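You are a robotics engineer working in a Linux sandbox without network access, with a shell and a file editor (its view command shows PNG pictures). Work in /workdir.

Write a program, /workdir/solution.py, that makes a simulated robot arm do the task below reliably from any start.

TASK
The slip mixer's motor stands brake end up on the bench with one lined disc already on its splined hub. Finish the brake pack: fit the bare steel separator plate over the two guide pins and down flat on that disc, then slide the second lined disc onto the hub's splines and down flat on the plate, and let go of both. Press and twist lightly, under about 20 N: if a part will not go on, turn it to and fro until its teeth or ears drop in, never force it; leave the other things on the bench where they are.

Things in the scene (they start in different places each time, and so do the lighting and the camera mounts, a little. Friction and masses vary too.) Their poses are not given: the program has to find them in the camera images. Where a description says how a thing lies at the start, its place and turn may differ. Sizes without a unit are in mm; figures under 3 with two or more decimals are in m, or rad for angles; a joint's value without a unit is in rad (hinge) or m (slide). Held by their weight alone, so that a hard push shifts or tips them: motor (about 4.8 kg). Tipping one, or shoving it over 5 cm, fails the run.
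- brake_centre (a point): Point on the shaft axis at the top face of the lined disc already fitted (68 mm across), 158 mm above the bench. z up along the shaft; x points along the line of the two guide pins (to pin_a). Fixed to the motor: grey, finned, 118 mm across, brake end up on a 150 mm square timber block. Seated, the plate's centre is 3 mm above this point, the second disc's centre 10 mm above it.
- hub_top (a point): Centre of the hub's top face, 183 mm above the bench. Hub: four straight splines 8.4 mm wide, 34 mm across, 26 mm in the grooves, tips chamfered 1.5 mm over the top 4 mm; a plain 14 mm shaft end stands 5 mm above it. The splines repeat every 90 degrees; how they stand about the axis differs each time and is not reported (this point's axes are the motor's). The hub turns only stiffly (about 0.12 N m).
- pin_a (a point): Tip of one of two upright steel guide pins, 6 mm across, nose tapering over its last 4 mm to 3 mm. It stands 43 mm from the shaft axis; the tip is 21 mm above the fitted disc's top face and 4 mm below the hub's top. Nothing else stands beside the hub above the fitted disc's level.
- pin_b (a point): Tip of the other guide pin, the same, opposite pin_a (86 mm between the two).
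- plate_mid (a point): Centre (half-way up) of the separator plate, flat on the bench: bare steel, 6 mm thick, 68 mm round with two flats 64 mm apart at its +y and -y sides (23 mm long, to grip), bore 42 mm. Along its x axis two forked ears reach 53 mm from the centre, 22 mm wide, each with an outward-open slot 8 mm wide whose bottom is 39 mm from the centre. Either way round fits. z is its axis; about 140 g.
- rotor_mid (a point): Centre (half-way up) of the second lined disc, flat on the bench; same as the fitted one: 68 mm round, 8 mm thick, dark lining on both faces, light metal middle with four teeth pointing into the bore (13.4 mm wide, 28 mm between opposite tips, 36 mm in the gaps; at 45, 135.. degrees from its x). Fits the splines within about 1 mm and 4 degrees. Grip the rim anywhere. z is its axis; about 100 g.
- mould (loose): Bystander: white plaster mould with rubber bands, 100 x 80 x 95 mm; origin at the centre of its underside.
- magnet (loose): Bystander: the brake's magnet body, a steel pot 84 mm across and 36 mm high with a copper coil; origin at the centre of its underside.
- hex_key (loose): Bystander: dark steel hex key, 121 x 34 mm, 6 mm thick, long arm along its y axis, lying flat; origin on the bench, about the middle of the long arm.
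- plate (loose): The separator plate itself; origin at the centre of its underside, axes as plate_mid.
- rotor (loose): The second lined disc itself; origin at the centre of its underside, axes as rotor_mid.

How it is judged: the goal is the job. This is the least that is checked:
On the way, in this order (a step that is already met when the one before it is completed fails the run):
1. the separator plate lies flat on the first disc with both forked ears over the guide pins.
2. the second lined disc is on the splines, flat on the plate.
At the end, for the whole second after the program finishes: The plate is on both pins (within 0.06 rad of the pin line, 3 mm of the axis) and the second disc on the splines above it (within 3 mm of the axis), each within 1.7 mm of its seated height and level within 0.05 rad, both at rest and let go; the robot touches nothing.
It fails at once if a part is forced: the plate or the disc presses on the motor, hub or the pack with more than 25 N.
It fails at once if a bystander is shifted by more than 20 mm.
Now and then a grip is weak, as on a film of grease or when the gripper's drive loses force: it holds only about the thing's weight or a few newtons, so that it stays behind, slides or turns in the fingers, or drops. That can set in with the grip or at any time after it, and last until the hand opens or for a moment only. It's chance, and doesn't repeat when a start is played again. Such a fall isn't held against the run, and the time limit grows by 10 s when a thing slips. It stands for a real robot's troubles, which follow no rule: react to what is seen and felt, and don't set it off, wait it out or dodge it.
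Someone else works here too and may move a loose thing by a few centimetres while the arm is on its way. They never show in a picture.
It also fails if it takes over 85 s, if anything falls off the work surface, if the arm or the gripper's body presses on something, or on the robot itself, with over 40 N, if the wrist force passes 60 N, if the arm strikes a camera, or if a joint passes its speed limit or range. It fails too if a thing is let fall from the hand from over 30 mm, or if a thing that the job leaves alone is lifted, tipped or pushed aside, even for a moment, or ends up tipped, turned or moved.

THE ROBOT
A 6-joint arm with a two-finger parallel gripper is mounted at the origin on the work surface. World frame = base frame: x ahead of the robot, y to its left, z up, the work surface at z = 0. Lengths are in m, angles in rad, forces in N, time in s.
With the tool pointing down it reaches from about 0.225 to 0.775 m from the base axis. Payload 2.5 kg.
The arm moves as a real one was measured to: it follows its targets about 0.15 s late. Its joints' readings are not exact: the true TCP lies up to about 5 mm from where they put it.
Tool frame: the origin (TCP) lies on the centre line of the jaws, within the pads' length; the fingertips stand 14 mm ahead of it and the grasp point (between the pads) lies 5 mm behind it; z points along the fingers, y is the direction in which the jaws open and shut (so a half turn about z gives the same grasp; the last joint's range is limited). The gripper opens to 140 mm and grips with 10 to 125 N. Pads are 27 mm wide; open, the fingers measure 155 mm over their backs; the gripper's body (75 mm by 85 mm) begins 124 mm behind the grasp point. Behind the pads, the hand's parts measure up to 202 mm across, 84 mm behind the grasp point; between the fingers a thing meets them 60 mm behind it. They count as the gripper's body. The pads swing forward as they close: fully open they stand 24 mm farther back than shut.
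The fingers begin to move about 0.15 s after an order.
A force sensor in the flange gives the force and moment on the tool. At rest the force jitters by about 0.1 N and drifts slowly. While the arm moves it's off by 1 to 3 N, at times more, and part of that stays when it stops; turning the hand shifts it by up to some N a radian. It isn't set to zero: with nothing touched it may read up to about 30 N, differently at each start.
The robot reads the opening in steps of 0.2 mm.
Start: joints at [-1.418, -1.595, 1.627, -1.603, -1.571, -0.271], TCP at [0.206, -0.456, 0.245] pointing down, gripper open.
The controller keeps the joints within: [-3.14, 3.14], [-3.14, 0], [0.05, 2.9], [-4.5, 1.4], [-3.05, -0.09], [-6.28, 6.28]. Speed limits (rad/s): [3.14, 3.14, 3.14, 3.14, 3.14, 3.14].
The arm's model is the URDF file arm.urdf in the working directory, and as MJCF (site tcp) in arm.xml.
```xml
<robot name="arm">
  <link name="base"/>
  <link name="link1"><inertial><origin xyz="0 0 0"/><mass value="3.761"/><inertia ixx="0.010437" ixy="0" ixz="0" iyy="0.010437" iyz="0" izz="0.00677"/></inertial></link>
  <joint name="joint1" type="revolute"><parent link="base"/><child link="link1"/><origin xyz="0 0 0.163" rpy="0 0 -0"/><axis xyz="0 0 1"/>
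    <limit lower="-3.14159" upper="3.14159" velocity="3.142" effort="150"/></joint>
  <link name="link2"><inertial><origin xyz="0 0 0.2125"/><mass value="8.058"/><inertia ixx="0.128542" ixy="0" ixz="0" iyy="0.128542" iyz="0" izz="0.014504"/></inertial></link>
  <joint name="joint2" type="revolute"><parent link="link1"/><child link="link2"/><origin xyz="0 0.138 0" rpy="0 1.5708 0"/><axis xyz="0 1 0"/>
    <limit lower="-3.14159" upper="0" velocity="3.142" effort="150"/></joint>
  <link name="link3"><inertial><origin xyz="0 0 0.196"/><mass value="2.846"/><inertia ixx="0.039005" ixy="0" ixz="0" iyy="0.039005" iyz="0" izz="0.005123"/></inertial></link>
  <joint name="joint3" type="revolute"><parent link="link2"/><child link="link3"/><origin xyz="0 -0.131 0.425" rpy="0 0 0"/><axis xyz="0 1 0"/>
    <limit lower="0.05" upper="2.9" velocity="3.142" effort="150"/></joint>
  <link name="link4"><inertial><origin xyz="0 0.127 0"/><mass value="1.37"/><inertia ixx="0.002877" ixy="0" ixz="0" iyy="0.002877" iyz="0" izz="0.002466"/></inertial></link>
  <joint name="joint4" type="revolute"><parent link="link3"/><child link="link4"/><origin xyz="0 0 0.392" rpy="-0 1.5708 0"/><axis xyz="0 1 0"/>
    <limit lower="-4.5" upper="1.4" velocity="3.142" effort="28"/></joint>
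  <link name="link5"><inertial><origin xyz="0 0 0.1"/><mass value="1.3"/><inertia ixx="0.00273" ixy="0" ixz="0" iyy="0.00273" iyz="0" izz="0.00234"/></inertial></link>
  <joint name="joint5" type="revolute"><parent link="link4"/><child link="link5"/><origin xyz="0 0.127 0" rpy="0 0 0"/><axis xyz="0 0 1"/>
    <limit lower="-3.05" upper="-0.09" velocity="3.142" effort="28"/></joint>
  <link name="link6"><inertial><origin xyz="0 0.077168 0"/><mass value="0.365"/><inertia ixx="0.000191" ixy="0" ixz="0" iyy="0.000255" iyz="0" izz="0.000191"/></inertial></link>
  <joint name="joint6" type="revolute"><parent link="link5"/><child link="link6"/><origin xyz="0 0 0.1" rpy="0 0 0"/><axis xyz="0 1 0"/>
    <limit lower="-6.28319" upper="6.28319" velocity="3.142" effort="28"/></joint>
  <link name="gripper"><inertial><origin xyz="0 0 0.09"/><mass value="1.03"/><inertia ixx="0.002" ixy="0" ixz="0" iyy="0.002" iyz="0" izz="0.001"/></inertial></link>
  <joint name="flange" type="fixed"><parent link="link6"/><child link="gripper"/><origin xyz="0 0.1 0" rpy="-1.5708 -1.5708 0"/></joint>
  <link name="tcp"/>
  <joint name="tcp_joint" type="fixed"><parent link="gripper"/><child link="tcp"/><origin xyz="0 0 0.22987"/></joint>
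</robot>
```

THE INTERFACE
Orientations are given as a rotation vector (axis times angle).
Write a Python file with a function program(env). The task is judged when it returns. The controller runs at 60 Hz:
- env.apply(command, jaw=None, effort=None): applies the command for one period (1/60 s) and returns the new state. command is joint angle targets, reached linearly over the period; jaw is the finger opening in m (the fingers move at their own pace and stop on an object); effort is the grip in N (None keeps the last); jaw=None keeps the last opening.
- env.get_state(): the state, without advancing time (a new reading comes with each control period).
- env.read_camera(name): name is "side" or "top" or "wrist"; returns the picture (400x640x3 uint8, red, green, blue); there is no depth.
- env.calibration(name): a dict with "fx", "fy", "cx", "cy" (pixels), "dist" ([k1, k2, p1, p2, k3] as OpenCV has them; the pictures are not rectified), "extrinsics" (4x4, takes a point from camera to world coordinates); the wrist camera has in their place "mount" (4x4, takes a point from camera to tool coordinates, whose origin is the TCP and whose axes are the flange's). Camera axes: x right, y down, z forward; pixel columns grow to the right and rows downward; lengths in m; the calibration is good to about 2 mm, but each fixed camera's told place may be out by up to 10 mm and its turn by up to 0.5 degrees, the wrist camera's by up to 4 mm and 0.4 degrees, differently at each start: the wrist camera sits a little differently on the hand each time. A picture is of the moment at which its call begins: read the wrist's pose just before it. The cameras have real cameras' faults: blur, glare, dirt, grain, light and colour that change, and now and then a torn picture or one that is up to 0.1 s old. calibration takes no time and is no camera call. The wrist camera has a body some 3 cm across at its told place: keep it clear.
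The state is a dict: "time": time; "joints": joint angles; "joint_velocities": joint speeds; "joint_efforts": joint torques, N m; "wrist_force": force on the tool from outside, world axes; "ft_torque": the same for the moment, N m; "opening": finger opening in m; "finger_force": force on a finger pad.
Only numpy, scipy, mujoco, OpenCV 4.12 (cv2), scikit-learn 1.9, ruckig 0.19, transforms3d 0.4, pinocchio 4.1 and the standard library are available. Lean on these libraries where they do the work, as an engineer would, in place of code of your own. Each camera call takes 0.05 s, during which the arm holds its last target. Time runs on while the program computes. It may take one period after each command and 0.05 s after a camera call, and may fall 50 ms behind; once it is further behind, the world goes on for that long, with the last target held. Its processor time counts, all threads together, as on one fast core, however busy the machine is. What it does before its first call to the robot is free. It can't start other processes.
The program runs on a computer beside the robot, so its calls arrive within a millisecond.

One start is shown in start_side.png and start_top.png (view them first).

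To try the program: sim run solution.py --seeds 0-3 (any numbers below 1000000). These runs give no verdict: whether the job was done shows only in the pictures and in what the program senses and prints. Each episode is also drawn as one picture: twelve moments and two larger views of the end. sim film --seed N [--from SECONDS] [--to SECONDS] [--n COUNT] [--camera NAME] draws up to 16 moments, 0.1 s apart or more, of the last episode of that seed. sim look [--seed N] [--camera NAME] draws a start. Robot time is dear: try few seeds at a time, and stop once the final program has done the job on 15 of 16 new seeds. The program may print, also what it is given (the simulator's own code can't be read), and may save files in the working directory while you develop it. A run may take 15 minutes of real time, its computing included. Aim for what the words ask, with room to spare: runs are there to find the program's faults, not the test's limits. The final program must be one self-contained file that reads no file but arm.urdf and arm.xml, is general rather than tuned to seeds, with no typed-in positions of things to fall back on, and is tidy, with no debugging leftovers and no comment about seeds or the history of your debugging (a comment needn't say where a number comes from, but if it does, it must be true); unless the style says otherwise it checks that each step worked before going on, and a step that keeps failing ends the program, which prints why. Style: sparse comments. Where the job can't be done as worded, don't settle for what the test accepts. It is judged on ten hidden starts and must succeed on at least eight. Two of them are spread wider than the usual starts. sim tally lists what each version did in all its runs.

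View /workdir/start_side.png

View /workdir/start_top.png

```bash
cd /workdir; ls -la; cat arm.xml; sim --help; nproc; python -V
```

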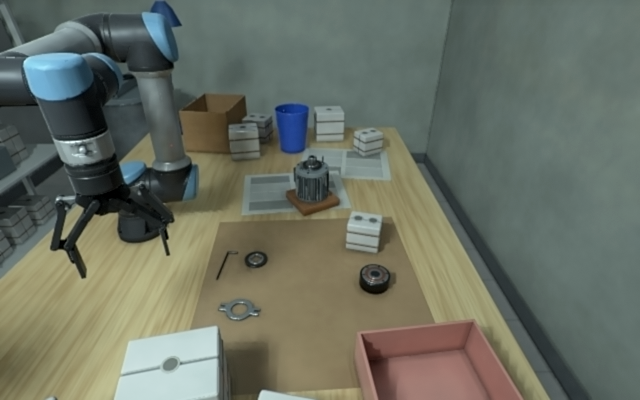

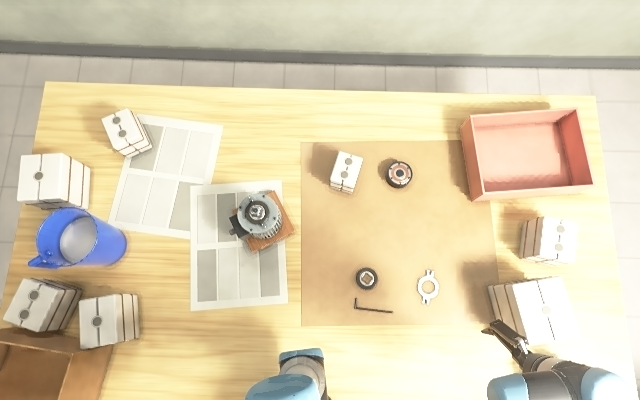

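```text
total 548
drwxr-xr-x  3 agent agent   4096 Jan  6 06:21 .
drwxr-xr-x 23 root  root    4096 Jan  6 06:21 ..
-rw-r--r--  1 agent agent   2854 Jan  1  1970 arm.urdf
-rw-r--r--  1 agent agent   1910 Jan  1  1970 arm.xml
drwxr-xr-x  2 agent agent   4096 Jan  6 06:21 pics
-rw-r--r--  1 agent agent 281613 Jan  1  1970 start_side.png
-rw-r--r--  1 agent agent 256816 Jan  1  1970 start_top.png
<mujoco model="arm">
  <compiler angle="radian" eulerseq="XYZ"/>
  <worldbody>
    <body name="link1" pos="0 0 0.163" euler="0 0 -0">
      <joint name="joint1" axis="0 0 1" range="-3.14159 3.14159" armature="2.92"/>
      <inertial pos="0 0 0" mass="3.761" fullinertia="0.010437 0.010437 0.00677 0 0 0"/>
      <body name="link2" pos="0 0.138 0" euler="0 1.5708 0">
        <joint name="joint2" axis="0 1 0" range="-3.14159 0" armature="2.93"/>
        <inertial pos="0 0 0.2125" mass="8.058" fullinertia="0.128542 0.128542 0.014504 0 0 0"/>
        <body name="link3" pos="0 -0.131 0.425" euler="0 0 0">
          <joint name="joint3" axis="0 1 0" range="0.05 2.9" armature="2.59"/>
          <inertial pos="0 0 0.196" mass="2.846" fullinertia="0.039005 0.039005 0.005123 0 0 0"/>
          <body name="link4" pos="0 0 0.392" euler="-0 1.5708 0">
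            <joint name="joint4" axis="0 1 0" range="-4.5 1.4" armature="0.304"/>
            <inertial pos="0 0.127 0" mass="1.37" fullinertia="0.002877 0.002877 0.002466 0 0 0"/>
            <body name="link5" pos="0 0.127 0" euler="0 0 0">
              <joint name="joint5" axis="0 0 1" range="-3.05 -0.09" armature="0.299"/>
              <inertial pos="0 0 0.1" mass="1.3" fullinertia="0.00273 0.00273 0.00234 0 0 0"/>
              <body name="link6" pos="0 0 0.1" euler="0 0 0">
                <joint name="joint6" axis="0 1 0" range="-6.28319 6.28319" armature="0.292"/>
                <inertial pos="0 0.077168 0" mass="0.365" fullinertia="0.000191 0.000255 0.000191 0 0 0"/>
                <body name="gripper" pos="0 0.1 0" euler="-1.5708 -1.5708 0">
                  <inertial pos="0 0 0.090" mass="1.03" diaginertia="0.002 0.002 0.001"/>
                  <site name="tcp" pos="0 0 0.22987"/>
                </body>
              </body>
            </body>
          </body>
        </body>
      </body>
    </body>
  </worldbody>
</mujoco>usage: sim [-h] {run,look,film,tally} ...

positional arguments:
  {run,look,film,tally}

options:
  -h, --help            show this help message and exit
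4
Python 3.13.15
```

```bash
cd /workdir; sim run --help; sim look --help; sim film --help; sim tally --help; ls pics; for s in 1 2 3; do sim look --seed $s; done; ls pics
```

```text
usage: sim run [-h] [--seeds SEEDS] [--film] program

positional arguments:
  program

options:
  -h, --help     show this help message and exit
  --seeds SEEDS
  --film
usage: sim look [-h] [--seed SEED] [--camera CAMERA]

options:
  -h, --help       show this help message and exit
  --seed SEED
  --camera CAMERA
usage: sim film [-h] [--seed SEED] [--from START] [--to STOP] [--n N]
                [--camera CAMERA]

options:
  -h, --help       show this help message and exit
  --seed SEED
  --from START
  --to STOP
  --n N
  --camera CAMERA
usage: sim tally [-h] [program]

positional arguments:
  program

options:
  -h, --help  show this help message and exit
picture: /workdir/pics/look_1.png
picture: /workdir/pics/look_2.png
picture: /workdir/pics/look_3.png
look_1.png
look_2.png
look_3.png
```

View /workdir/pics/look_1.png

View /workdir/pics/look_2.png

View /workdir/pics/look_3.png

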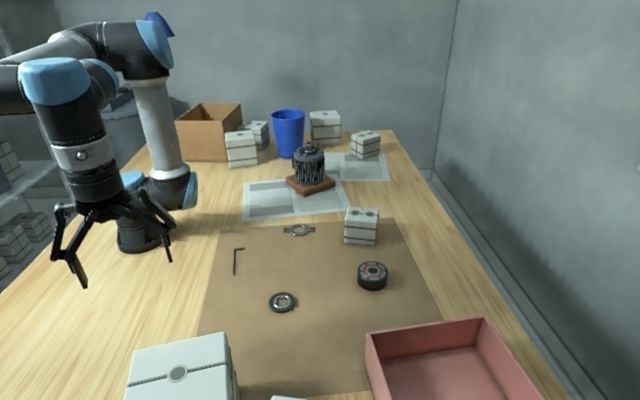

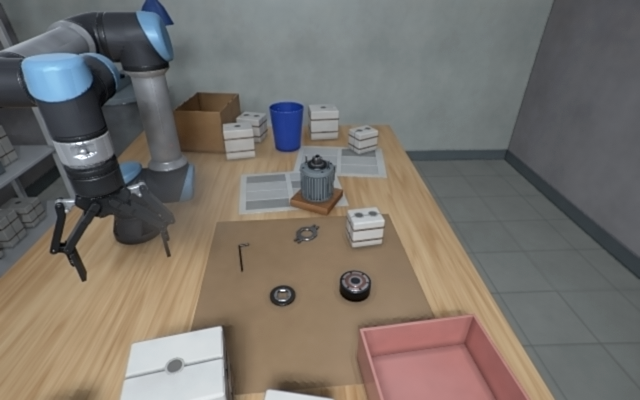

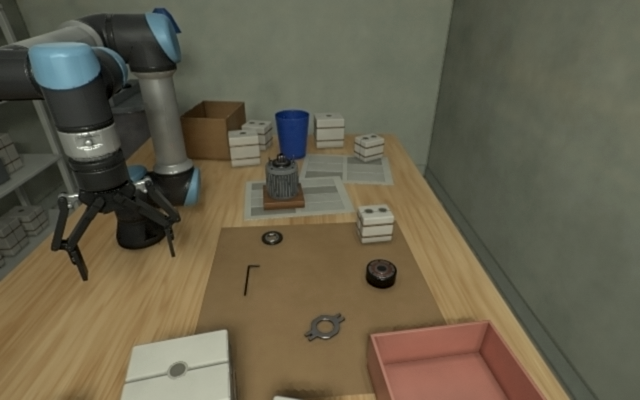

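```bash
cd /workdir; mkdir -p dev data; cat > dev/p0.py <<'E'
import numpy as np, cv2, pickle
def program(env):
    np.set_printoptions(precision=4,suppress=True)
    print(env.get_state())
    for c in ("side","top","wrist"):
        print(c, env.calibration(c))
        cv2.imwrite(f"data/p0_{c}.png", env.read_camera(c)[...,::-1])
E
sim run dev/p0.py --seeds 0; for s in 1 2 3 4 5 6 7 8 9 10 11 12; do sim look --seed $s --camera top; done; ls pics data
```

```text
seed 0: ran (1.45 s)
  peaks (forces smoothed over 0.04 s; joint_speed as a share of its limit): {'wrist_N': 0.03, 'joint_speed': 0.0}
  printed:
    {'time': 0.0, 'joints': array([-1.4183, -1.5945,  1.6272, -1.6035, -1.5708, -0.2713]), 'joint_velocities': array([ 0.0001, -0.    , -0.0016,  0.0006, -0.0015, -0.0003]), 'joint_efforts': array([  0.0031, -22.627 , -23.6971,  -2.632 ,  -0.0016,   0.0015]), 'wrist_force': array([  8.7962,  16.8043, -28.1407]), 'ft_torque': array([ 0.5286, -0.0333,  0.1461]), 'finger_force': 0.0, 'opening': 0.14007}
    side {'fx': 366.26666666666665, 'fy': 366.26666666666665, 'cx': 319.5, 'cy': 199.5, 'dist': array([-0.05,  0.06,  0.  ,  0.  ,  0.  ]), 'extrinsics': array([[ 0.9992, -0.0154,  0.0382,  0.5466],
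           [-0.0408, -0.4946,  0.8682, -1.0157],
           [ 0.0055, -0.869 , -0.4948,  0.6902],
           [ 0.    ,  0.    ,  0.    ,  1.    ]])}
    top {'fx': 397.3, 'fy': 397.3, 'cx': 322.7, 'cy': 207.2, 'dist': array([0.0292, 0.    , 0.    , 0.    , 0.    ]), 'extrinsics': array([[-0.0268, -0.9737,  0.2262,  0.3327],
           [-0.9996,  0.0267, -0.0035, -0.0253],
           [-0.0026, -0.2262, -0.9741,  1.2414],
           [ 0.    ,  0.    ,  0.    ,  1.    ]])}
    wrist {'fx': 197.17333333333332, 'fy': 196.7133333333333, 'cx': 318.06666666666666, 'cy': 198.26666666666665, 'dist': array([0., 0., 0., 0., 0.]), 'mount': array([[-0.0008, -0.9785, -0.2062,  0.0695],
           [ 1.    , -0.0006, -0.0008, -0.017 ],
           [ 0.0006, -0.2062,  0.9785, -0.2102],
           [ 0.    ,  0.    ,  0.    ,  1.    ]])}
1 run
picture: /workdir/pics/look_4.png
picture: /workdir/pics/look_5.png
picture: /workdir/pics/look_6.png
picture: /workdir/pics/look_7.png
picture: /workdir/pics/look_8.png
picture: /workdir/pics/look_9.png
picture: /workdir/pics/look_10.png
picture: /workdir/pics/look_11.png
picture: /workdir/pics/look_12.png
picture: /workdir/pics/look_13.png
picture: /workdir/pics/look_14.png
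picture: /workdir/pics/look_15.png
data:
p0_side.png
p0_top.png
p0_wrist.png

pics:
look_1.png
look_10.png
look_11.png
look_12.png
look_13.png
look_14.png
look_15.png
look_2.png
look_3.png
look_4.png
look_5.png
look_6.png
look_7.png
look_8.png
look_9.png
```

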